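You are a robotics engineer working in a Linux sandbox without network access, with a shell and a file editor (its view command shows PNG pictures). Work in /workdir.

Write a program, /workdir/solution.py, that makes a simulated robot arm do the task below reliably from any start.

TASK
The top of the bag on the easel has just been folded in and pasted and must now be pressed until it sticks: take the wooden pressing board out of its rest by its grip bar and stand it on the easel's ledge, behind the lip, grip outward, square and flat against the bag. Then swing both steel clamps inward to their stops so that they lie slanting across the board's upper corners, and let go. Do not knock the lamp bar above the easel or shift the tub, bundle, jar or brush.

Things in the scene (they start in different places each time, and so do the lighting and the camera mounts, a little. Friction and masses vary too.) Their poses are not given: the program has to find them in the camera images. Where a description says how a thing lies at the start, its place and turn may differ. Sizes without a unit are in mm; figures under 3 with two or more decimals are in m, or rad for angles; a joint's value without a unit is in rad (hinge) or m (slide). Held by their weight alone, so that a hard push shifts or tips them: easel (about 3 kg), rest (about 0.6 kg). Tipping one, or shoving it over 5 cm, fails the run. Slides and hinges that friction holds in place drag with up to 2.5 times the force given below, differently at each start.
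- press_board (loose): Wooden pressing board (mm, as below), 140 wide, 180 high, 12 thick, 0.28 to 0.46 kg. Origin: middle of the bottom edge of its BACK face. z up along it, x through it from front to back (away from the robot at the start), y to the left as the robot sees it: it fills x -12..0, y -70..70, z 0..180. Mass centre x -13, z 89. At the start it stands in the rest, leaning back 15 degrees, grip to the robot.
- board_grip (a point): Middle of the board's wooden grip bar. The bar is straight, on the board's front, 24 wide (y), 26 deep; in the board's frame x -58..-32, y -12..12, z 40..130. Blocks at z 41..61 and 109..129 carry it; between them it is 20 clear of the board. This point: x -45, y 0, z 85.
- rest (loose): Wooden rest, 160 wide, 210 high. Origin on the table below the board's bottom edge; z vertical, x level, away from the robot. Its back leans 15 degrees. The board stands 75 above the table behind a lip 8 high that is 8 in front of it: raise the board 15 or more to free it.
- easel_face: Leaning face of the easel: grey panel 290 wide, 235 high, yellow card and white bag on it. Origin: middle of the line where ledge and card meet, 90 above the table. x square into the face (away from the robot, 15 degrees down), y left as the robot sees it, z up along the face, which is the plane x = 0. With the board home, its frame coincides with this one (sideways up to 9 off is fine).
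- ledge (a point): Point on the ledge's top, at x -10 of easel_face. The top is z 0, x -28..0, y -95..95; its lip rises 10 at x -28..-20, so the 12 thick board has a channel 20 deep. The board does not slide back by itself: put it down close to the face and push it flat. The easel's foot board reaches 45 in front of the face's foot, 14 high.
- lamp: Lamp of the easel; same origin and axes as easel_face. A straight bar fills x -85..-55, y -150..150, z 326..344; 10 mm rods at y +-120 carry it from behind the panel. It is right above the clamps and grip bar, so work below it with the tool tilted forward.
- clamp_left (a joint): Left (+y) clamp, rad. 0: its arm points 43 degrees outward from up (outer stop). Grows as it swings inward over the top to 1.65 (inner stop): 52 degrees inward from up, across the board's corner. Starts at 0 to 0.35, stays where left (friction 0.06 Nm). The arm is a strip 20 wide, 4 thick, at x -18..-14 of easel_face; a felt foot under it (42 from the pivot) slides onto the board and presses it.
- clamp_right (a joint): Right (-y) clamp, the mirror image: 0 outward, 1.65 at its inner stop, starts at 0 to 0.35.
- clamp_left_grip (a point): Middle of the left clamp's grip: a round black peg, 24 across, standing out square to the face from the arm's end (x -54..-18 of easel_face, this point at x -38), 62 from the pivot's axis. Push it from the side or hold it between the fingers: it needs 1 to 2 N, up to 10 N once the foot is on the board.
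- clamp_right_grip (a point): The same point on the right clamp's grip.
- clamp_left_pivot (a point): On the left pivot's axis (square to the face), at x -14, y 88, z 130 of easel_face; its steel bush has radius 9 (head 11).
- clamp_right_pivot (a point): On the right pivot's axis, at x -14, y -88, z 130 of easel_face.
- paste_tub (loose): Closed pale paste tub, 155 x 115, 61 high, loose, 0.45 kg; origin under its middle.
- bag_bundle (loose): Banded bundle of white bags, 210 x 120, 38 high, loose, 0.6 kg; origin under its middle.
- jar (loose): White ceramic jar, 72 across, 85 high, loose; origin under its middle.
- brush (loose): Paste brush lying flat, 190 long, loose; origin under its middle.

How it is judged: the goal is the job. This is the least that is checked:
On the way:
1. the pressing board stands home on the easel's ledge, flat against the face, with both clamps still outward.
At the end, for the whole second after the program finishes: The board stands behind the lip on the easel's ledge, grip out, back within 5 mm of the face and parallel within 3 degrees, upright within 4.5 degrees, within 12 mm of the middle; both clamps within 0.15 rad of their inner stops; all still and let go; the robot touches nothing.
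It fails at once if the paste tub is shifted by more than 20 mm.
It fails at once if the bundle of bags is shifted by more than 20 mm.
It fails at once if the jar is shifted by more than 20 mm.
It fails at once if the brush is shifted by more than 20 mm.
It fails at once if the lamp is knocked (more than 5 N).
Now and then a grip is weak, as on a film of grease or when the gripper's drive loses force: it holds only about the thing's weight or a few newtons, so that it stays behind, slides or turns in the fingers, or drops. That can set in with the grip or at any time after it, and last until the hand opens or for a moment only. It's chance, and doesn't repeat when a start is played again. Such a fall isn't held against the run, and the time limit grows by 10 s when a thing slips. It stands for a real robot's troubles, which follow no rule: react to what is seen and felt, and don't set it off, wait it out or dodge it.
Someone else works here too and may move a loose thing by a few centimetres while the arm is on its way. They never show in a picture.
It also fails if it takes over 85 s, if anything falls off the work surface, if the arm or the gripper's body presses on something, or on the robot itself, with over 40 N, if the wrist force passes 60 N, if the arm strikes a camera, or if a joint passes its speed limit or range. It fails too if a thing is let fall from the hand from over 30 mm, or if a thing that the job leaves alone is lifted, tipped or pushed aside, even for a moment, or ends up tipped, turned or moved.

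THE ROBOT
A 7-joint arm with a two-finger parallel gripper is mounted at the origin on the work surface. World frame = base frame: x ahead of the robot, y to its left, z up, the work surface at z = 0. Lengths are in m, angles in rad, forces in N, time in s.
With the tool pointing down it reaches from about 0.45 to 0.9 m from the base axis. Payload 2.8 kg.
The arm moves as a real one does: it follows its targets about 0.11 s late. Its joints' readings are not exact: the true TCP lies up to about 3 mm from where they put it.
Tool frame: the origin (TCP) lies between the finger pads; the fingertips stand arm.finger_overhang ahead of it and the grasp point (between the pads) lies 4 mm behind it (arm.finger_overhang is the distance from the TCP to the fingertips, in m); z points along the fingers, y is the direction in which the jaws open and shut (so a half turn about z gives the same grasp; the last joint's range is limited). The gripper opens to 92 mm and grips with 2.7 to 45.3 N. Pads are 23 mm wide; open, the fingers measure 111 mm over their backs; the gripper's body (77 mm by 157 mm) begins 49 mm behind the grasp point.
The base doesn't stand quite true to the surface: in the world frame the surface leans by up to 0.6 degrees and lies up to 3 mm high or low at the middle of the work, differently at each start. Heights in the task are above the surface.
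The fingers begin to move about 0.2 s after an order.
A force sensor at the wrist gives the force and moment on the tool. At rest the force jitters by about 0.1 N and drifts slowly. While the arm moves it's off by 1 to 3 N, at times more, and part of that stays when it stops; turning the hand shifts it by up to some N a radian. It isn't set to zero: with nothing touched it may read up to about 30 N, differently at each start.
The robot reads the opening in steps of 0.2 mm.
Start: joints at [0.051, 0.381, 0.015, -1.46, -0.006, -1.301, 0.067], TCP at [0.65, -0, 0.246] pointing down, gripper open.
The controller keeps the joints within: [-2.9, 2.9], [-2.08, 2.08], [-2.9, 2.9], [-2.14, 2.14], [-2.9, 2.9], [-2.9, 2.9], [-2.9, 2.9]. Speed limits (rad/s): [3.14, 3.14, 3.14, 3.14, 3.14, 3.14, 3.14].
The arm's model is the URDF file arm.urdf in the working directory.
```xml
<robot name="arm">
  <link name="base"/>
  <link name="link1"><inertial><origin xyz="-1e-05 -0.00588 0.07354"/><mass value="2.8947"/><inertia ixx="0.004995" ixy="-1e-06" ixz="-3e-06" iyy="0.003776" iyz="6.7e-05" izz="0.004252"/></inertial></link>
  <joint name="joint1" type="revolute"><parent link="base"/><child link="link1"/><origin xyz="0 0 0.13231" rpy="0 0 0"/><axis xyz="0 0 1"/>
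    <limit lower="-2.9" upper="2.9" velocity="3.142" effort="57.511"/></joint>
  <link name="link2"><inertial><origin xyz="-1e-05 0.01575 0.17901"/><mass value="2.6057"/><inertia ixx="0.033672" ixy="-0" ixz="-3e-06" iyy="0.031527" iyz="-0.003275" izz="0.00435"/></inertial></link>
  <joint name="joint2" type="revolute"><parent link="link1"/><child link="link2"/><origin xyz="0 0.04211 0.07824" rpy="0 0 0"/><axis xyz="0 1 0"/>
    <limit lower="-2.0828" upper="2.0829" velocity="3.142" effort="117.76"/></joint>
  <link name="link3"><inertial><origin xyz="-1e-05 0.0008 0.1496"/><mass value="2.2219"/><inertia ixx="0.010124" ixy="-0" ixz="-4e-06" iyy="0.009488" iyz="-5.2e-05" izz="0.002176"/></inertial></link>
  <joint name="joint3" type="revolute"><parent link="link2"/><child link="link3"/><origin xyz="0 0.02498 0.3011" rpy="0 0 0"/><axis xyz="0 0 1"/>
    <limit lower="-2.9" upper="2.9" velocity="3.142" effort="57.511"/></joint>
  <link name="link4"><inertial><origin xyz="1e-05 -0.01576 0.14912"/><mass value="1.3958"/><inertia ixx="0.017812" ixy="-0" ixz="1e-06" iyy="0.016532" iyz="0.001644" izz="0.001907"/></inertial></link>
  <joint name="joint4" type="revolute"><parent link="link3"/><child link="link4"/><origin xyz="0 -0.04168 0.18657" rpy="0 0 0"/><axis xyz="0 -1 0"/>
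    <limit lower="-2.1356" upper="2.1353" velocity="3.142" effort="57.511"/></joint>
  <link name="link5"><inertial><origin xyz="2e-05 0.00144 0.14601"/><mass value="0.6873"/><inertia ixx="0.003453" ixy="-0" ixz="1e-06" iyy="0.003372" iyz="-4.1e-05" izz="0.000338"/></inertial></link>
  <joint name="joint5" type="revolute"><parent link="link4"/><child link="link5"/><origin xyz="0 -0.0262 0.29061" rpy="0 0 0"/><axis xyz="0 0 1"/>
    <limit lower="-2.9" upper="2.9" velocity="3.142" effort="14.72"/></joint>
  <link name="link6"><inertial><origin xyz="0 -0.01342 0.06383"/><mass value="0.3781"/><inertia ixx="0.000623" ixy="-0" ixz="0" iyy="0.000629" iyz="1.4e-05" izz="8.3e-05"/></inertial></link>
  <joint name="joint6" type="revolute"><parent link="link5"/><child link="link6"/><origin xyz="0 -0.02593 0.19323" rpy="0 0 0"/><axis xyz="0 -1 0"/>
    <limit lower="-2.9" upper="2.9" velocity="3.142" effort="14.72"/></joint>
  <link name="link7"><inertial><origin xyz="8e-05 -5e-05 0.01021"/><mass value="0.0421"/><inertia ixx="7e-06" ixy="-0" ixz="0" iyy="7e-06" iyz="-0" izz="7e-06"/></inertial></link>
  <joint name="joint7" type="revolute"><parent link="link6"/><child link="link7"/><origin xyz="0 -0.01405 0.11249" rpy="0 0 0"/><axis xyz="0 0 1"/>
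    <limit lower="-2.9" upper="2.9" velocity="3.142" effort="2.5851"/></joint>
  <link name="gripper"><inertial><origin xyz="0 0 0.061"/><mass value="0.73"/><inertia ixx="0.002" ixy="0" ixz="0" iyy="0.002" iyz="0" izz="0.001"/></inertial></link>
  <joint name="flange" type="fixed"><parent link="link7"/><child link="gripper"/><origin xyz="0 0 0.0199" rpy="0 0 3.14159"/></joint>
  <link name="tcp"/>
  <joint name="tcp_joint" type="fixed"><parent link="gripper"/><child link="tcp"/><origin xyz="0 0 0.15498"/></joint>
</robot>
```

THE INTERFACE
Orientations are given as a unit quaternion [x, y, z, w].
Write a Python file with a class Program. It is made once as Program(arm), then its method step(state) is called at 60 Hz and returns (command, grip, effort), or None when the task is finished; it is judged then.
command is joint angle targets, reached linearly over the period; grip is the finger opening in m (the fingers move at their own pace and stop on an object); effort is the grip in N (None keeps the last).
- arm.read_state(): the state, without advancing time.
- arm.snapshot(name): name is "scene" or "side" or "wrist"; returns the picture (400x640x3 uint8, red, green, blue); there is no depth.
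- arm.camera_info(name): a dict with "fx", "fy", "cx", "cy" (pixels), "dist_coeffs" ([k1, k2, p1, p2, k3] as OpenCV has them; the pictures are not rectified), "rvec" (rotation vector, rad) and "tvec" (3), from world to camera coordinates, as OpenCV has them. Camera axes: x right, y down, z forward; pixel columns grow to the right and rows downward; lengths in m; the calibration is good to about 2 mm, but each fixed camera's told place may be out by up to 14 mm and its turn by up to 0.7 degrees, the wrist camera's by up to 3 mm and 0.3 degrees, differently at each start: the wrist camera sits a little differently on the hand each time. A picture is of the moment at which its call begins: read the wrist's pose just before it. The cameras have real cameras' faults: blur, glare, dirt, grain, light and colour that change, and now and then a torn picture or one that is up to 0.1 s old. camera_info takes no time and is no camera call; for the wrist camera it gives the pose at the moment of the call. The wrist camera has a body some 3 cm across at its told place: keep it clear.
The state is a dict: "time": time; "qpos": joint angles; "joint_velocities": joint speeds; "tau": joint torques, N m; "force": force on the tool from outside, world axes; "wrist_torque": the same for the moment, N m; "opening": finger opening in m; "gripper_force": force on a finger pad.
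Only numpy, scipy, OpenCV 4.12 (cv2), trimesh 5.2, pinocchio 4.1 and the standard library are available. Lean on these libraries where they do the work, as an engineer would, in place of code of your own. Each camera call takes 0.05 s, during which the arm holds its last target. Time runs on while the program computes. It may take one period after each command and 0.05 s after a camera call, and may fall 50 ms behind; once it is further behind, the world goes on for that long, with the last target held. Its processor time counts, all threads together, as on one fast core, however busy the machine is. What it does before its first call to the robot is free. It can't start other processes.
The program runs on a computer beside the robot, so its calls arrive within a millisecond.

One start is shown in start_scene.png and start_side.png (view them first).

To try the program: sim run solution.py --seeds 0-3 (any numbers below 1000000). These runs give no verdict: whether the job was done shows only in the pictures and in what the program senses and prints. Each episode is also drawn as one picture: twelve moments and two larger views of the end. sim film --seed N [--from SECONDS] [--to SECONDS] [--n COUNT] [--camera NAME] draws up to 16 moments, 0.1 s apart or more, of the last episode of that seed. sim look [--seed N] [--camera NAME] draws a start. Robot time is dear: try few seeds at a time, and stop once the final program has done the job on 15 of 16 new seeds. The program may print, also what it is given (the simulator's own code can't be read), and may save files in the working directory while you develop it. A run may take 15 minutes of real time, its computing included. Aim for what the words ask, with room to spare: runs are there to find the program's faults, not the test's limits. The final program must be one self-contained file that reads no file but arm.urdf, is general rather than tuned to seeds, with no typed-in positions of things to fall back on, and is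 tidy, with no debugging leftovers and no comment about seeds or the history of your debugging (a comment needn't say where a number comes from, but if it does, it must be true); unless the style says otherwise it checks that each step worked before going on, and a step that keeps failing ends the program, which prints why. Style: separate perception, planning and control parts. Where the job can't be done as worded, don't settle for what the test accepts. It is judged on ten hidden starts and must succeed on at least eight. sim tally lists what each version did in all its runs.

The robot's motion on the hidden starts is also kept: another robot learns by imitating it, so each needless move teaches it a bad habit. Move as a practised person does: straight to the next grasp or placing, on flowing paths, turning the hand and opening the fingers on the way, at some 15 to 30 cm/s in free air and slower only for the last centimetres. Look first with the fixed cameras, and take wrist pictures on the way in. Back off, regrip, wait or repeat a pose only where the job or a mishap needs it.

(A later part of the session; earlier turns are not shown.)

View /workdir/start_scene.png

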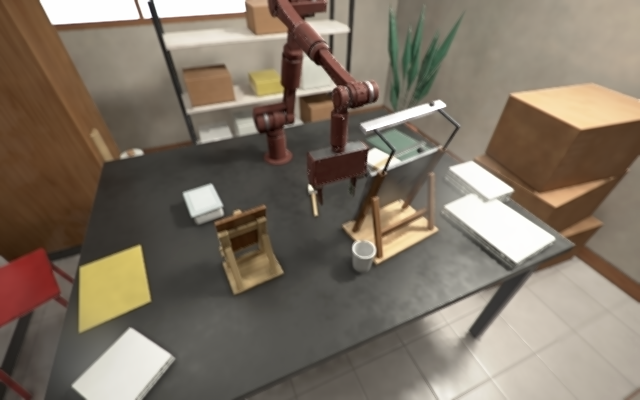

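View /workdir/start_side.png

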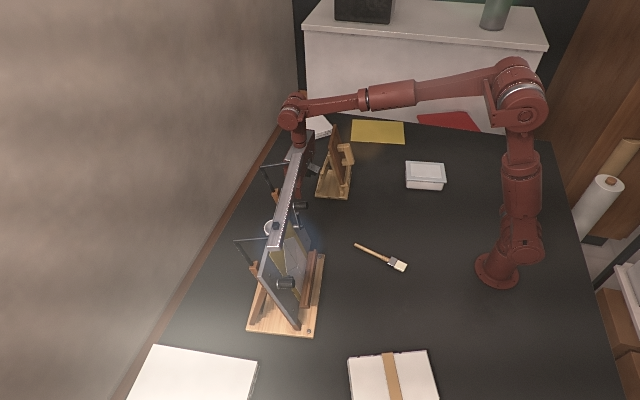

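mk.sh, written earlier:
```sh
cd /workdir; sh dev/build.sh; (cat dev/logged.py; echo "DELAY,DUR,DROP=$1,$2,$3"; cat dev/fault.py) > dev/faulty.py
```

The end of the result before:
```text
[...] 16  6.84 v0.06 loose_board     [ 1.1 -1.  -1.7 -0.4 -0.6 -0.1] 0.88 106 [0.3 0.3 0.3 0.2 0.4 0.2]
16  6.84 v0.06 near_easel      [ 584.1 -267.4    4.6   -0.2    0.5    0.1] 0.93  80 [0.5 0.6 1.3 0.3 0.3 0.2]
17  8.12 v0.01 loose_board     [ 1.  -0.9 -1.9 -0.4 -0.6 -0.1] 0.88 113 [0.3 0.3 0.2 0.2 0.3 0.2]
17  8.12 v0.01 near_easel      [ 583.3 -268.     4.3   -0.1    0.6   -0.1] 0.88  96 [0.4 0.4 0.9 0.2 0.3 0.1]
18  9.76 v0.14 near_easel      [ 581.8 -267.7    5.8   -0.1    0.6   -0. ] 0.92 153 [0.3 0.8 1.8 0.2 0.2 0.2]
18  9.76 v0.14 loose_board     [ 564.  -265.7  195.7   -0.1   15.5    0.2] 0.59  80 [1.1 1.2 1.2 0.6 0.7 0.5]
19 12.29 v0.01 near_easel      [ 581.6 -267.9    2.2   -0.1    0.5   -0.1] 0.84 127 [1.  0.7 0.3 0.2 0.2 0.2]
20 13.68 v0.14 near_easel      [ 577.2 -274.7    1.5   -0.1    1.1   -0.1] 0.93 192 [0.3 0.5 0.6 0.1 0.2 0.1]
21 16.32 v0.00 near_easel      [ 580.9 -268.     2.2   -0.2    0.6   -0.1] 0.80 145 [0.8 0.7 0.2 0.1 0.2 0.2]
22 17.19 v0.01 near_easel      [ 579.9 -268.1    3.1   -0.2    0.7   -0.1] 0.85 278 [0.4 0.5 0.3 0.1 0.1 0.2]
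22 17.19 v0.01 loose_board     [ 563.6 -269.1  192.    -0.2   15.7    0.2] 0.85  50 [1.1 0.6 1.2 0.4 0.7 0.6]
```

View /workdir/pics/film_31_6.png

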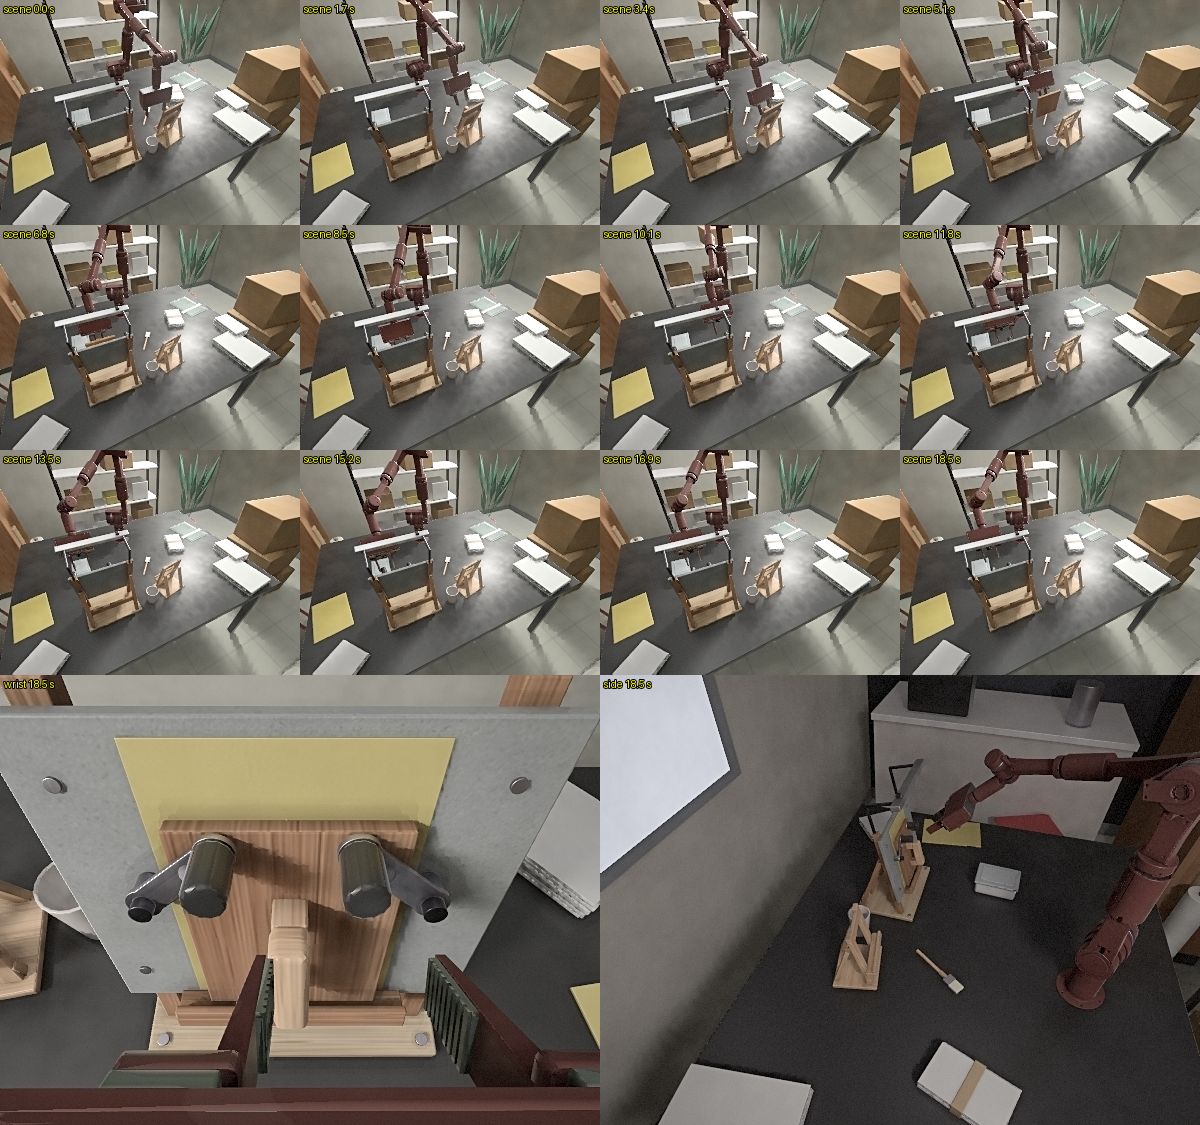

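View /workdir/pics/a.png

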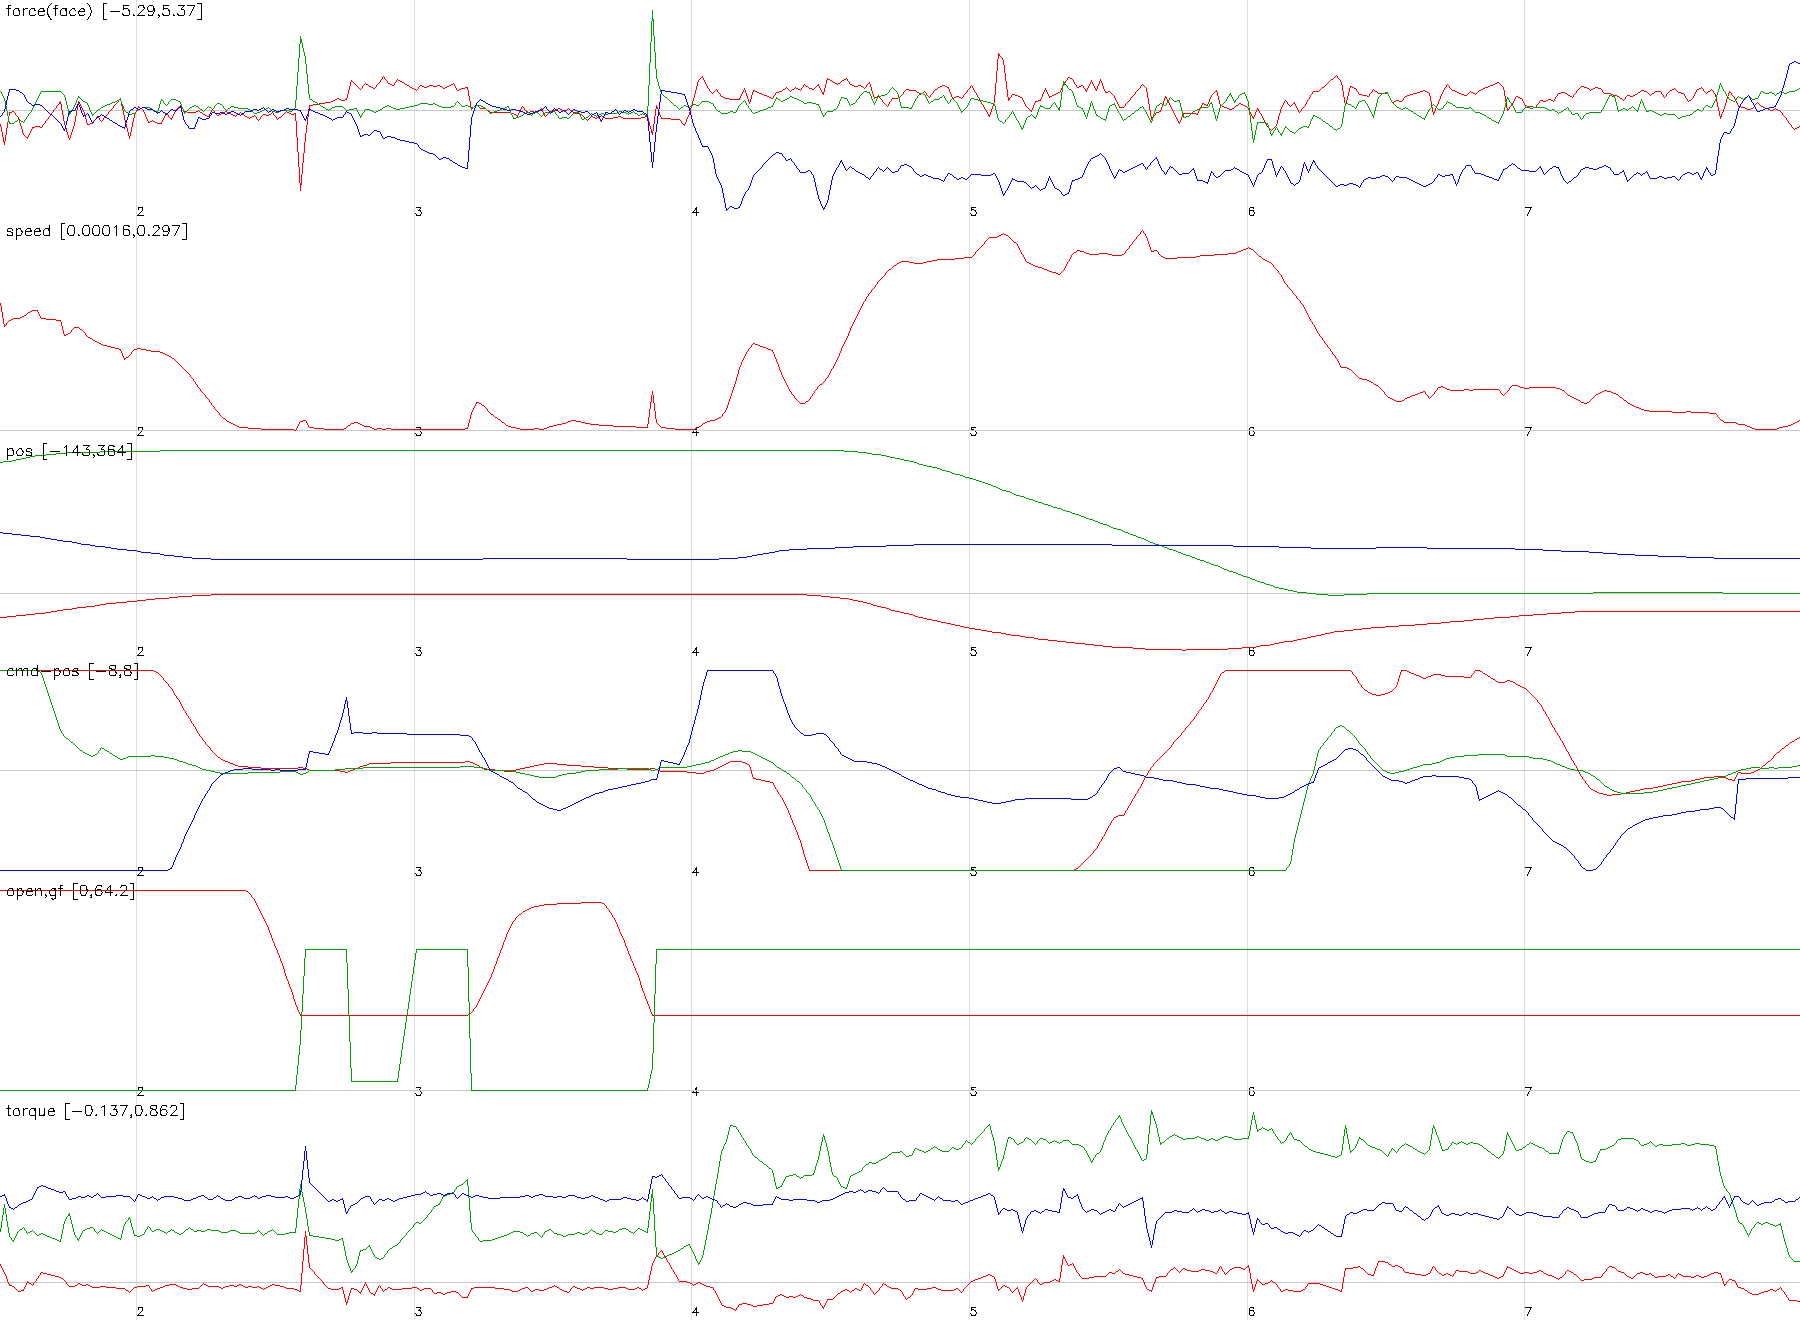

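```bash
cd /workdir && sh dev/mk.sh 1.2 0.1 0 && sim run dev/faulty.py --seeds 7; sh dev/mk.sh 2.9 99 0 && sim run dev/faulty.py --seeds 8
```

```text
seed 7: ran (19.62 s, 0.53 s of it while the program computed)
  peaks (forces smoothed over 0.04 s; joint_speed as a share of its limit): {'wrist_N': 11.0, 'joint_speed': 0.45}
  printed:
      4.1 s  the grip has gone weak
           push_flat True [ 1.  -1.1 -0.2  0.  -1.7 -0. ]
           board_is_home True [ 0.1 -0.7 -1.1  0.1 -0.1  0.2]
     10.7 s  the board stands on the easel
          angle 1 1.6
     13.3 s  the left clamp is at its stop
          angle -1 1.62
     17.4 s  the right clamp is at its stop
           board_is_home True [ 0.8 -2.  -1.6 -0.1 -0.1 -0.4]
          angle 1 1.68
          angle -1 1.64
     18.3 s  done
    /workdir/data/run_1799223510.96.pkl
seed 7 drawn, picture: /workdir/pics/film_32_7.png
1 run
seed 8: ran (38.48 s, 0.97 s of it while the program computed)
  peaks (forces smoothed over 0.04 s; joint_speed as a share of its limit): {'wrist_N': 8.49, 'joint_speed': 0.4}; upsets: ['easel was moved 16 mm at 21.1 s']
  printed:
      5.7 s  the grip has gone weak
     17.5 s  the hand has met something
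           push_flat False [-12.6  -9.7  -4.2   0.4  -1.6  -0.4]
     21.3 s  the board isn't home
     25.1 s  the ledge isn't felt
     29.1 s  the ledge isn't felt
     33.1 s  the ledge isn't felt
     37.1 s  the ledge isn't felt
     37.1 s  giving up: the board can't be stood on the easel
    /workdir/data/run_1799223563.59.pkl
seed 8 drawn, picture: /workdir/pics/film_33_8.png
1 run
```

```bash
cd /workdir/dev; python3 ana.py 3563.59 4 26 | tail -n +12; sim film --seed 8 --from 5.4 --to 22 --n 16 --camera side
```

View /workdir/pics/b.png

View /workdir/pics/a.png

```text
 6  2.00 v0.13 near_rest       [ 605.8 -178.4   -1.4   -0.3    0.6    2.8] 0.85 163 [0.5 0.7 0.4 0.2 0.1 0.2]
 6  2.00 v0.13 standing_board  [ 606.9 -179.9   -2.8   -0.5    0.6    2.5] 0.84 153 [0.8 0.8 0.4 0.3 0.2 0.2]
 7  2.75 v0.01 loose_board     [ 0.2  0.5 -0.8 -0.1 -0.2 -0.4] 0.89 155 [0.2 0.3 0.2 0.2 0.2 0.2]
 8  3.08 v0.13 loose_board     [ 0.3  0.6 -0.9 -0.2 -0.1 -0.5] 0.86 157 [0.2 0.3 0.2 0.2 0.2 0.2]
 9  3.97 v0.26 loose_board     [-0.1  0.8 -0.8 -0.1  0.2 -0.6] 0.90 154 [0.2 0.3 0.2 0.2 0.2 0.2]
 9  3.97 v0.26 near_easel      [543.2 257.9  -1.3  -0.2   0.1   6.2] 0.81 179 [0.8 1.  1.4 0.3 0.3 0.5]
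10  4.63 v0.27 loose_board     [-0.   0.6 -1.  -0.   0.2 -0.4] 0.88 142 [0.2 0.3 0.2 0.2 0.2 0.2]
10  4.63 v0.27 near_easel      [542.8 256.9   2.1  -0.4   0.3   6.3] 0.88 152 [0.8 1.5 1.2 0.3 0.3 0.5]
11  5.37 v0.14 loose_board     [-0.   0.4 -0.8 -0.3  0.2 -0.4] 0.87 149 [0.2 0.3 0.2 0.2 0.2 0.2]
11  5.37 v0.14 near_easel      [547.4 259.1  -0.   -0.5   0.4   6.6] 0.91  40 [1.3 0.8 1.  0.2 0.3 0.4]
12  5.68 v0.06 loose_board     [493.3 252.8 225.9  -0.2  16.    6.6] 0.90 137 [0.2 0.3 0.2 0.2 0.3 0.2]
12  5.68 v0.06 near_easel      [544.1 257.2   1.8  -0.3   0.5   6.9] 0.92  91 [0.5 0.6 0.8 0.2 0.2 0.2]
13  5.85 v0.02 loose_board     [494.8 252.2 222.2  -0.5  14.7   6.3] 0.39 130 [0.4 0.4 0.5 0.4 0.4 0.4]
13  5.85 v0.02 loose_board     [493.4 250.8 196.3  -0.6  31.    6.3] 0.54 124 [1.  0.4 0.6 0.4 1.1 0.5]
13  5.85 v0.02 loose_board     [491.  250.8 207.1  -0.7  41.9   6. ] 0.78 120 [0.8 0.3 0.5 0.3 0.9 0.4]
14  6.02 v0.01 loose_board     [489.2 253.8 208.2  -0.1  42.7   5.7] 0.66 119 [0.9 0.4 0.7 0.3 1.3 0.4]
14  6.02 v0.01 loose_board     [488.5 253.4 212.8  -0.9  49.3   5.6] 0.87 114 [0.5 0.4 0.5 0.2 0.9 0.4]
15  6.20 v0.00 loose_board     [488.  253.  212.6  -1.3  49.9   5.4] 0.90 116 [0.5 0.3 0.5 0.2 0.8 0.3]
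16  8.88 v0.02 loose_board     [384.1 116.9  90.2  11.2  88.7 -18.4] 0.43 154 [1.2 0.4 0.8 0.3 1.2 0.5]
16  8.88 v0.02 loose_board     [377.2 121.1  80.9   0.1  73.6 -29.7] 0.43 163 [0.8 0.4 0.5 0.4 1.  0.4]
16  8.88 v0.02 loose_board     [370.6 125.1  93.6 178.6  84.6 148.7] 0.23 120 [2.2 0.7 1.8 0.6 2.7 0.6]
16  8.88 v0.02 loose_board     [377.6 121.4  77.    0.8  68.2 -29.7] 0.69 162 [0.4 0.4 0.4 0.2 0.4 0.3]
16  8.88 v0.02 loose_board     [ 358.9  130.7  100.1 -179.6   61.6  150.3] 0.18  86 [3.3 0.9 2.4 0.6 3.6 0.6]
16  8.88 v0.02 loose_board     [ 369.4  125.1   97.2 -180.    48.   150.2] 0.19  84 [2.9 1.  0.7 0.6 1.2 0.6]
16  8.88 v0.02 loose_board     [ 379.   119.3   93.6 -179.9   37.5  150.3] 0.27  88 [2.4 0.7 1.  0.6 1.  0.6]
16  8.88 v0.02 loose_board     [380.5 118.9  95.8 179.9  37.3 150. ] 0.24  90 [2.6 0.6 1.1 0.6 1.1 0.6]
16  8.88 v0.02 loose_board     [381.7 118.1  89.8 180.   10.  150.2] 0.31  74 [2.9 0.7 3.1 0.6 0.7 0.6]
16  8.88 v0.02 loose_board     [381.2 118.3  88.6 180.    9.7 150.2] 0.33  74 [2.6 0.7 2.9 0.6 0.7 0.6]
16  8.88 v0.02 loose_board     [381.6 118.7  93.3 179.9  -3.7 150.2] 0.14  48 [2.7 1.1 4.6 0.7 2.1 0.6]
16  8.88 v0.02 loose_board     [ 381.   118.2  120.7 -179.9  -28.2  150.4] 0.00   0 [ 5.   1.5 12.   0.7  7.   0.7]
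17 12.59 v0.00 loose_board     [ 386.9  116.2   46.1 -107.7   89.4 -137. ] 0.82 187 [0.3 0.3 0.3 0.2 0.2 0.3]
18 13.69 v0.00 loose_board     [ 0.3 -0.1  1.   0.2  0.   0.3] 0.88 163 [0.2 0.4 0.2 0.2 0.2 0.2]
19 14.68 v0.02 loose_board     [ 0.3 -0.5  1.5  0.2 -0.1  0.5] 0.86 164 [0.2 0.3 0.2 0.2 0.2 0.2]
20 15.82 v0.14 loose_board     [ 0.3  0.3  1.5 -0.   0.1  0. ] 0.87 165 [0.2 0.3 0.2 0.2 0.2 0.2]
20 15.82 v0.14 near_easel      [541.3 257.1   1.7  -0.3   0.3   6.4] 0.38  42 [1.1 6.  4.  0.5 0.5 0.8]
20 15.82 v0.14 near_easel      [539.  258.3   0.9  -0.3   0.2   4.6] 0.42  24 [1.1 6.  4.  0.5 0.5 0.8]
20 15.82 v0.14 near_easel      [539.7 247.5   1.6  -0.2   0.3   4.5] 0.42  25 [1.3 6.  4.  0.5 0.5 0.8]
21 16.91 v0.12 loose_board     [0.3 0.4 1.2 0.3 0.1 0.2] 0.87 161 [0.2 0.3 0.2 0.2 0.2 0.2]
21 16.91 v0.12 near_easel      [547.1 254.1   1.4  -0.2   0.4   6.3] 0.33  13 [4.9 4.  4.  0.5 0.5 1.4]
21 16.91 v0.12 near_easel      [538.3 255.2  -0.   -0.4   0.6   2.6] 0.29  19 [2.7 2.6 3.8 0.5 0.5 1.3]
21 16.91 v0.12 near_easel      [550.  320.6   1.7  -0.4   0.6   5.8] 0.37  43 [2.7 1.3 2.9 0.4 0.5 1.1]
22 17.68 v0.01 loose_board     [ 0.1  0.2  0.   0.2 -0.1 -0.2] 0.74 146 [0.2 0.4 0.3 0.3 0.2 0.2]
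22 17.68 v0.01 loose_board     [  0.8  -0.1 -11.5   0.7  -1.3  -0.1] 0.81 132 [0.2 0.4 0.3 0.3 0.2 0.3]
23 17.84 v0.01 loose_board     [  0.7  -0.1 -11.3   0.9  -1.3  -0.1] 0.81 130 [0.2 0.4 0.3 0.3 0.2 0.3]
24 18.32 v0.03 loose_board     [  0.7   0.  -11.2   0.9  -1.1  -0. ] 0.85 133 [0.2 0.4 0.4 0.3 0.2 0.3]
24 18.32 v0.03 near_easel      [546.1 249.2   0.9  -0.1   0.2   5.8] 0.39  62 [1.9 1.7 2.6 0.4 0.4 0.8]
24 18.32 v0.03 near_easel      [536.2 250.    3.6  -0.6   0.2   1.3] 0.53  66 [0.8 1.3 2.2 0.3 0.3 0.3]
24 18.32 v0.03 near_easel      [536.5 252.1   2.   -0.3   0.4   1.5] 0.44  66 [0.8 1.8 2.2 0.4 0.3 0.4]
25 18.39 v0.02 loose_board     [  0.7  -0.1 -11.3   0.9  -1.1   0.1] 0.83 133 [0.2 0.4 0.3 0.3 0.2 0.3]
25 18.39 v0.02 near_easel      [545.5 252.3  -1.4  -0.4   0.2   5.5] 0.47  63 [1.6 1.7 1.9 0.4 0.4 0.7]
25 18.39 v0.02 near_easel      [553.  250.5   1.4  -0.7   0.1   8.2] 0.53  57 [2.  1.4 1.9 0.4 0.3 0.8]
25 18.39 v0.02 near_easel      [549.7 314.    1.2  -0.2   0.2   7.5] 0.42  83 [1.9 1.5 2.7 0.4 0.4 0.8]
26 18.46 v0.02 loose_board     [  0.7  -0.  -11.2   0.9  -1.1   0. ] 0.81 131 [0.2 0.4 0.3 0.3 0.2 0.3]
26 18.46 v0.02 near_easel      [546.1 253.5  -1.5  -0.4   0.1   5.7] 0.55  57 [1.7 1.7 1.5 0.4 0.3 0.7]
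26 18.46 v0.02 near_easel      [545.4 253.   -0.9  -0.4   0.    5.4] 0.59  57 [1.9 1.6 1.8 0.4 0.3 0.8]
26 18.46 v0.02 near_easel      [544.4 252.3   1.   -0.6   0.1   5. ] 0.54  60 [1.4 1.6 1.7 0.4 0.3 0.6]
27 18.81 v0.11 loose_board     [  0.6  -0.1 -11.2   1.   -1.4  -0.1] 0.85 132 [0.2 0.4 0.3 0.3 0.2 0.3]
27 18.81 v0.11 near_easel      [545.7 245.5  -4.5  -0.2   0.1   5. ] 0.49  63 [1.2 1.6 1.6 0.4 0.3 0.5]
27 18.81 v0.11 near_easel      [546.  243.3   0.6  -0.2  -0.    5.2] 0.52  67 [1.1 1.5 1.3 0.4 0.3 0.4]
27 18.81 v0.11 near_easel      [547.4 243.9   0.   -0.2   0.2   5.8] 0.46  63 [1.1 1.6 1.5 0.4 0.3 0.4]
28 18.93 v0.05 loose_board     [  0.8  -0.1 -11.3   0.9  -1.3  -0.1] 0.84 134 [0.2 0.4 0.4 0.4 0.2 0.3]
28 18.93 v0.05 near_easel      [548.7 249.3   0.4  -0.2   0.3   5.5] 0.45  68 [1.1 1.4 1.7 0.4 0.3 0.5]
28 18.93 v0.05 near_easel      [550.5 248.1   1.5  -0.4   0.3   6.3] 0.52  65 [1.  1.3 1.2 0.3 0.3 0.4]
28 18.93 v0.05 near_easel      [562.3 237.4  -1.7  -0.1   0.5  10.6] 0.44  49 [1.  1.4 1.9 0.4 0.3 0.4]
31 19.14 v0.01 loose_board     [  0.6  -0.  -10.9   0.9  -1.4  -0.1] 0.83 123 [0.2 0.4 0.4 0.4 0.2 0.3]
31 19.14 v0.01 near_easel      [545.4 310.2   2.9  -0.6   0.3   6.5] 0.80 102 [0.8 0.8 0.9 0.2 0.2 0.4]
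32 19.68 v0.16 loose_board     [  0.7   0.1 -11.    0.9  -1.2  -0. ] 0.78 129 [0.2 0.4 0.4 0.3 0.2 0.3]
32 19.68 v0.16 loose_board     [  0.7   0.  -10.8   0.8  -1.1   0. ] 0.78 133 [0.2 0.4 0.4 0.4 0.2 0.3]
32 19.68 v0.16 near_easel      [547.3 310.5   1.5  -0.3   0.2   7.5] 0.75  75 [0.6 0.7 1.3 0.2 0.2 0.2]
32 19.68 v0.16 near_easel      [547.7 309.9   4.1  -0.7   0.5   7.6] 0.71  77 [0.6 0.7 1.1 0.2 0.2 0.3]
32 19.68 v0.16 near_easel      [547.6 309.8   4.   -0.4   0.2   7.6] 0.70  75 [0.6 0.8 1.3 0.2 0.2 0.2]
33 19.99 v0.05 loose_board     [  0.6   0.2 -11.4   0.8  -0.7  -0. ] 0.69 135 [0.2 0.5 0.4 0.4 0.2 0.3]
33 19.99 v0.05 loose_board     [  0.5  -0.2 -10.8   0.6  -0.7   0.1] 0.79 133 [0.2 0.4 0.4 0.4 0.2 0.3]
33 19.99 v0.05 near_easel      [547.2 310.3   2.4  -0.3   0.3   7.4] 0.72  96 [0.5 0.7 1.6 0.3 0.2 0.2]
33 19.99 v0.05 near_easel      [548.4 310.8   1.6  -0.3   0.5   8.2] 0.71  97 [0.5 0.6 1.3 0.3 0.3 0.3]
33 19.99 v0.05 near_easel      [547.4 310.5   1.7  -0.3   0.3   7.6] 0.70 100 [0.5 0.6 1.4 0.2 0.2 0.3]
34 20.26 v0.06 loose_board     [  0.5  -0.2 -10.5   0.9  -1.3   0.1] 0.81 100 [0.3 0.3 0.4 0.3 0.4 0.3]
34 20.26 v0.06 near_easel      [547.2 310.6   1.2  -0.4   0.2   7.4] 0.88  79 [0.5 0.5 1.3 0.3 0.2 0.2]
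35 21.32 v0.01 loose_board     [  0.6  -0.2 -10.8   1.1  -1.4  -0. ] 0.82 106 [0.3 0.4 0.4 0.3 0.4 0.3]
35 21.32 v0.01 near_easel      [556.2 323.    1.   -0.2   0.4   7.4] 0.79  96 [0.5 0.5 1.  0.2 0.3 0.2]
36 21.49 v0.00 loose_board     [  0.5  -0.2 -10.6   1.   -1.7  -0.1] 0.80 108 [0.3 0.4 0.4 0.3 0.4 0.3]
37 22.69 v0.02 loose_board     [  0.7  -0.  -11.    0.9  -1.2   0.1] 0.78 129 [0.2 0.4 0.4 0.4 0.2 0.3]
37 22.69 v0.02 near_easel      [556.8 322.8   3.7  -0.4   0.2   7.6] 0.69  78 [0.6 0.8 1.5 0.2 0.2 0.3]
37 22.69 v0.02 near_easel      [557.1 322.5   5.   -0.5   0.2   7.7] 0.73  78 [0.6 0.7 1.1 0.2 0.2 0.2]
37 22.69 v0.02 near_easel      [557.1 322.7   4.2  -0.3   0.3   7.8] 0.74  75 [0.7 0.7 1.1 0.2 0.2 0.3]
38 23.02 v0.05 loose_board     [  0.7  -0.2 -10.7   0.8  -1.1   0.1] 0.80 131 [0.2 0.4 0.4 0.4 0.2 0.3]
38 23.02 v0.05 near_easel      [556.5 323.2   2.5  -0.4   0.2   7.5] 0.73  76 [0.6 0.8 1.9 0.2 0.2 0.2]
38 23.02 v0.05 near_easel      [556.9 322.3   5.6  -0.5   0.3   7.6] 0.72  76 [0.7 0.8 1.3 0.2 0.2 0.3]
38 23.02 v0.05 near_easel      [556.5 323.2   2.5  -0.4   0.2   7.5] 0.73  76 [0.6 0.8 1.9 0.2 0.2 0.2]
39 23.09 v0.04 loose_board     [  0.9  -0.  -11.    0.9  -1.    0.2] 0.79 137 [0.2 0.4 0.4 0.4 0.2 0.3]
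39 23.09 v0.04 near_easel      [556.4 323.6   1.5  -0.4   0.3   7.5] 0.75  73 [0.6 0.6 1.3 0.2 0.2 0.2]
39 23.09 v0.04 near_easel      [556.4 323.6   1.5  -0.4   0.3   7.5] 0.75  73 [0.6 0.6 1.3 0.2 0.2 0.2]
39 23.09 v0.04 near_easel      [556.4 323.6   1.5  -0.4   0.3   7.5] 0.75  73 [0.6 0.6 1.3 0.2 0.2 0.2]
40 23.41 v0.06 loose_board     [  0.7  -0.2 -10.8   0.9  -1.2   0.2] 0.80 133 [0.2 0.4 0.4 0.4 0.2 0.3]
40 23.41 v0.06 near_easel      [556.7 323.5   2.   -0.3   0.3   7.6] 0.73  73 [0.6 0.6 1.4 0.2 0.3 0.3]
40 23.41 v0.06 near_easel      [556.8 323.5   1.9  -0.3   0.2   7.6] 0.76  71 [0.6 0.6 1.3 0.2 0.3 0.3]
40 23.41 v0.06 near_easel      [556.7 323.5   2.   -0.3   0.3   7.6] 0.73  73 [0.6 0.6 1.4 0.2 0.3 0.3]
41 23.68 v0.06 loose_board     [  0.5  -0.2 -10.4   0.9  -1.5   0. ] 0.80 100 [0.3 0.3 0.4 0.3 0.4 0.3]
41 23.68 v0.06 near_easel      [560.3 323.7  -0.1  -0.1   0.1   7.4] 0.85  82 [0.5 0.5 1.5 0.3 0.3 0.2]
42 25.27 v0.00 loose_board     [  0.6  -0.  -11.    0.8  -1.3   0.1] 0.85 108 [0.3 0.4 0.4 0.3 0.4 0.3]
43 26.82 v0.02 loose_board     [  0.7  -0.1 -11.    0.9  -1.1   0.1] 0.79 137 [0.2 0.4 0.4 0.3 0.2 0.3]
43 26.82 v0.02 near_easel      [556.2 323.4   1.6  -0.3   0.2   7.4] 0.81  66 [0.6 0.6 1.6 0.2 0.2 0.2]
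44 27.01 v0.01 loose_board     [  0.7  -0.  -11.1   0.8  -1.1   0. ] 0.81 132 [0.2 0.4 0.4 0.4 0.2 0.3]
44 27.01 v0.01 near_easel      [556.3 323.5   1.7  -0.3   0.3   7.5] 0.69  75 [0.6 0.6 1.6 0.2 0.2 0.2]
44 27.01 v0.01 near_easel      [556.3 323.6   1.5  -0.3   0.2   7.5] 0.68  75 [0.6 0.6 1.6 0.2 0.2 0.2]
44 27.01 v0.01 near_easel      [556.3 323.5   1.7  -0.3   0.3   7.5] 0.69  75 [0.6 0.6 1.6 0.2 0.2 0.2]
45 27.07 v0.00 loose_board     [  0.7  -0.1 -10.9   0.8  -1.1   0. ] 0.79 132 [0.2 0.4 0.4 0.4 0.2 0.3]
45 27.07 v0.00 near_easel      [556.3 323.5   1.7  -0.3   0.2   7.4] 0.70  75 [0.6 0.6 1.3 0.2 0.2 0.2]
45 27.07 v0.00 near_easel      [556.4 323.5   1.7  -0.3   0.2   7.5] 0.68  75 [0.6 0.6 1.3 0.2 0.2 0.2]
45 27.07 v0.00 near_easel      [556.3 323.5   1.7  -0.3   0.2   7.4] 0.70  75 [0.6 0.6 1.3 0.2 0.2 0.2]
46 27.39 v0.06 loose_board     [  0.7  -0.1 -10.7   0.8  -1.1   0.1] 0.78 133 [0.2 0.4 0.4 0.4 0.2 0.3]
46 27.39 v0.06 loose_board     [  0.7  -0.2 -10.5   0.5  -1.1   0.1] 0.77 133 [0.2 0.4 0.4 0.4 0.2 0.3]
46 27.39 v0.06 near_easel      [558.6 323.6   0.1  -0.2   0.2   7.4] 0.70  73 [0.6 0.6 1.5 0.2 0.2 0.2]
46 27.39 v0.06 near_easel      [558.5 323.6  -0.1  -0.3   0.1   7.3] 0.72  75 [0.5 0.7 1.4 0.3 0.2 0.2]
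46 27.39 v0.06 near_easel      [558.9 323.8   0.6  -0.4   0.3   7.4] 0.72  75 [0.6 0.6 1.3 0.2 0.2 0.2]
47 27.66 v0.07 loose_board     [  0.5  -0.1 -10.3   0.9  -1.5   0. ] 0.80 100 [0.3 0.3 0.5 0.3 0.4 0.3]
47 27.66 v0.07 near_easel      [556.3 323.5   1.   -0.3   0.1   7.4] 0.89  80 [0.5 0.5 1.4 0.2 0.2 0.2]
48 29.26 v0.00 loose_board     [  0.6  -0.1 -10.6   0.8  -1.3   0.1] 0.85 108 [0.3 0.4 0.4 0.3 0.4 0.3]
49 30.81 v0.01 loose_board     [  0.7  -0.1 -11.    1.   -1.2   0.1] 0.77 136 [0.2 0.4 0.3 0.3 0.2 0.3]
49 30.81 v0.01 loose_board     [  0.8  -0.2 -10.7   0.7  -1.1   0.2] 0.81 137 [0.2 0.4 0.4 0.4 0.2 0.3]
49 30.81 v0.01 near_easel      [554.4 323.    1.7  -0.2   0.2   7.4] 0.81  90 [0.4 0.6 1.3 0.2 0.2 0.2]
50 30.99 v0.01 loose_board     [  0.6  -0.1 -10.8   0.9  -1.2   0.1] 0.76 133 [0.2 0.4 0.4 0.4 0.2 0.3]
50 30.99 v0.01 loose_board     [  0.9  -0.1 -10.9   0.6  -1.    0.2] 0.79 133 [0.2 0.4 0.4 0.4 0.2 0.3]
50 30.99 v0.01 near_easel      [556.3 323.5   1.3  -0.3   0.2   7.4] 0.77  73 [0.6 0.6 1.3 0.2 0.2 0.2]
50 30.99 v0.01 near_easel      [556.4 323.5   1.5  -0.3   0.2   7.4] 0.74  73 [0.6 0.6 1.3 0.2 0.2 0.2]
50 30.99 v0.01 near_easel      [556.3 323.5   1.4  -0.3   0.2   7.4] 0.74  73 [0.6 0.6 1.3 0.2 0.2 0.2]
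51 31.06 v0.00 loose_board     [  0.7  -0.1 -11.1   0.9  -1.1   0.1] 0.77 135 [0.2 0.4 0.4 0.4 0.2 0.3]
51 31.06 v0.00 loose_board     [  0.8  -0.1 -10.7   0.8  -1.1   0.2] 0.79 136 [0.2 0.4 0.4 0.4 0.2 0.3]
51 31.06 v0.00 near_easel      [556.3 323.2   1.4  -0.3   0.2   7.4] 0.73  73 [0.6 0.6 1.2 0.2 0.2 0.2]
51 31.06 v0.00 near_easel      [556.3 323.2   1.5  -0.3   0.2   7.4] 0.74  73 [0.6 0.6 1.1 0.2 0.2 0.2]
51 31.06 v0.00 near_easel      [556.3 323.2   1.4  -0.3   0.2   7.4] 0.73  73 [0.6 0.6 1.2 0.2 0.2 0.2]
52 31.38 v0.06 loose_board     [  0.6  -0.1 -11.    1.   -0.9   0.1] 0.76 133 [0.2 0.4 0.4 0.3 0.2 0.3]
52 31.38 v0.06 loose_board     [  0.6  -0.3 -10.6   0.7  -0.9   0.3] 0.78 135 [0.2 0.4 0.4 0.4 0.2 0.3]
52 31.38 v0.06 near_easel      [556.7 323.6   1.2  -0.3   0.2   7.6] 0.84  97 [0.5 0.6 1.2 0.2 0.2 0.2]
53 31.64 v0.06 loose_board     [  0.4  -0.1 -10.    0.8  -1.8   0. ] 0.80 100 [0.3 0.3 0.4 0.3 0.4 0.2]
53 31.64 v0.06 near_easel      [556.4 323.4   1.1  -0.2   0.1   7.5] 0.90  79 [0.5 0.5 1.4 0.2 0.2 0.2]
54 33.24 v0.00 loose_board     [  0.6  -0.  -11.1   0.8  -1.2   0.1] 0.86 109 [0.3 0.4 0.4 0.3 0.4 0.3]
55 34.81 v0.01 loose_board     [  0.6  -0.1 -10.9   0.9  -1.2   0.1] 0.81 136 [0.2 0.4 0.4 0.3 0.2 0.3]
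55 34.81 v0.01 near_easel      [556.4 323.5   1.7  -0.3   0.3   7.5] 0.72  73 [0.6 0.6 1.7 0.2 0.2 0.2]
55 34.81 v0.01 near_easel      [556.4 323.4   1.8  -0.3   0.2   7.5] 0.73  73 [0.6 0.6 1.9 0.2 0.2 0.2]
55 34.81 v0.01 near_easel      [556.7 323.2   3.4  -0.2   0.3   7.6] 0.73  73 [0.7 0.7 1.6 0.2 0.2 0.3]
56 34.99 v0.00 loose_board     [  0.8   0.1 -11.2   0.9  -1.1   0.1] 0.81 137 [0.2 0.4 0.4 0.3 0.2 0.3]
56 34.99 v0.00 near_easel      [556.4 323.5   1.8  -0.3   0.2   7.4] 0.74  73 [0.6 0.6 1.5 0.2 0.2 0.2]
56 34.99 v0.00 near_easel      [556.4 323.5   1.7  -0.3   0.2   7.4] 0.74  73 [0.6 0.6 1.5 0.2 0.2 0.2]
56 34.99 v0.00 near_easel      [556.4 323.5   1.8  -0.3   0.2   7.4] 0.74  73 [0.6 0.6 1.5 0.2 0.2 0.2]
57 35.06 v0.01 loose_board     [  0.7  -0.1 -10.9   0.8  -1.1   0.1] 0.79 137 [0.2 0.4 0.4 0.4 0.2 0.3]
57 35.06 v0.01 near_easel      [556.3 323.5   2.   -0.3   0.2   7.4] 0.74  73 [0.6 0.7 1.6 0.2 0.2 0.2]
57 35.06 v0.01 near_easel      [556.3 323.5   1.8  -0.3   0.2   7.4] 0.74  73 [0.6 0.6 1.6 0.2 0.2 0.2]
57 35.06 v0.01 near_easel      [556.3 323.5   2.   -0.3   0.2   7.4] 0.74  73 [0.6 0.7 1.6 0.2 0.2 0.2]
58 35.38 v0.06 loose_board     [  0.8   0.1 -11.2   0.7  -1.1   0. ] 0.81 128 [0.2 0.4 0.4 0.4 0.2 0.3]
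58 35.38 v0.06 near_easel      [559.7 324.3   1.3  -0.2   0.3   7.5] 0.71  75 [0.6 0.6 1.4 0.2 0.2 0.2]
58 35.38 v0.06 near_easel      [559.8 324.    4.   -0.4   0.7   7.6] 0.62  76 [0.6 1.1 2.7 0.3 0.3 0.3]
58 35.38 v0.06 near_easel      [559.7 324.3   1.2  -0.3   0.3   7.4] 0.71  75 [0.6 0.7 1.7 0.2 0.2 0.2]
59 35.64 v0.07 loose_board     [  0.5  -0.1 -10.4   1.   -1.5   0. ] 0.81 100 [0.3 0.3 0.5 0.3 0.4 0.3]
59 35.64 v0.07 near_easel      [556.3 323.5   1.3  -0.3   0.2   7.4] 0.87  80 [0.5 0.6 1.4 0.2 0.2 0.2]
picture: /workdir/dev/pics/part_0_8.png
```

```text
read_image /workdir/pics/b.png failed: ret.returncode=1, ret.stderr=b'convert: the picture is 2560x5600 pixels; each side may be at most 4096\n'
```

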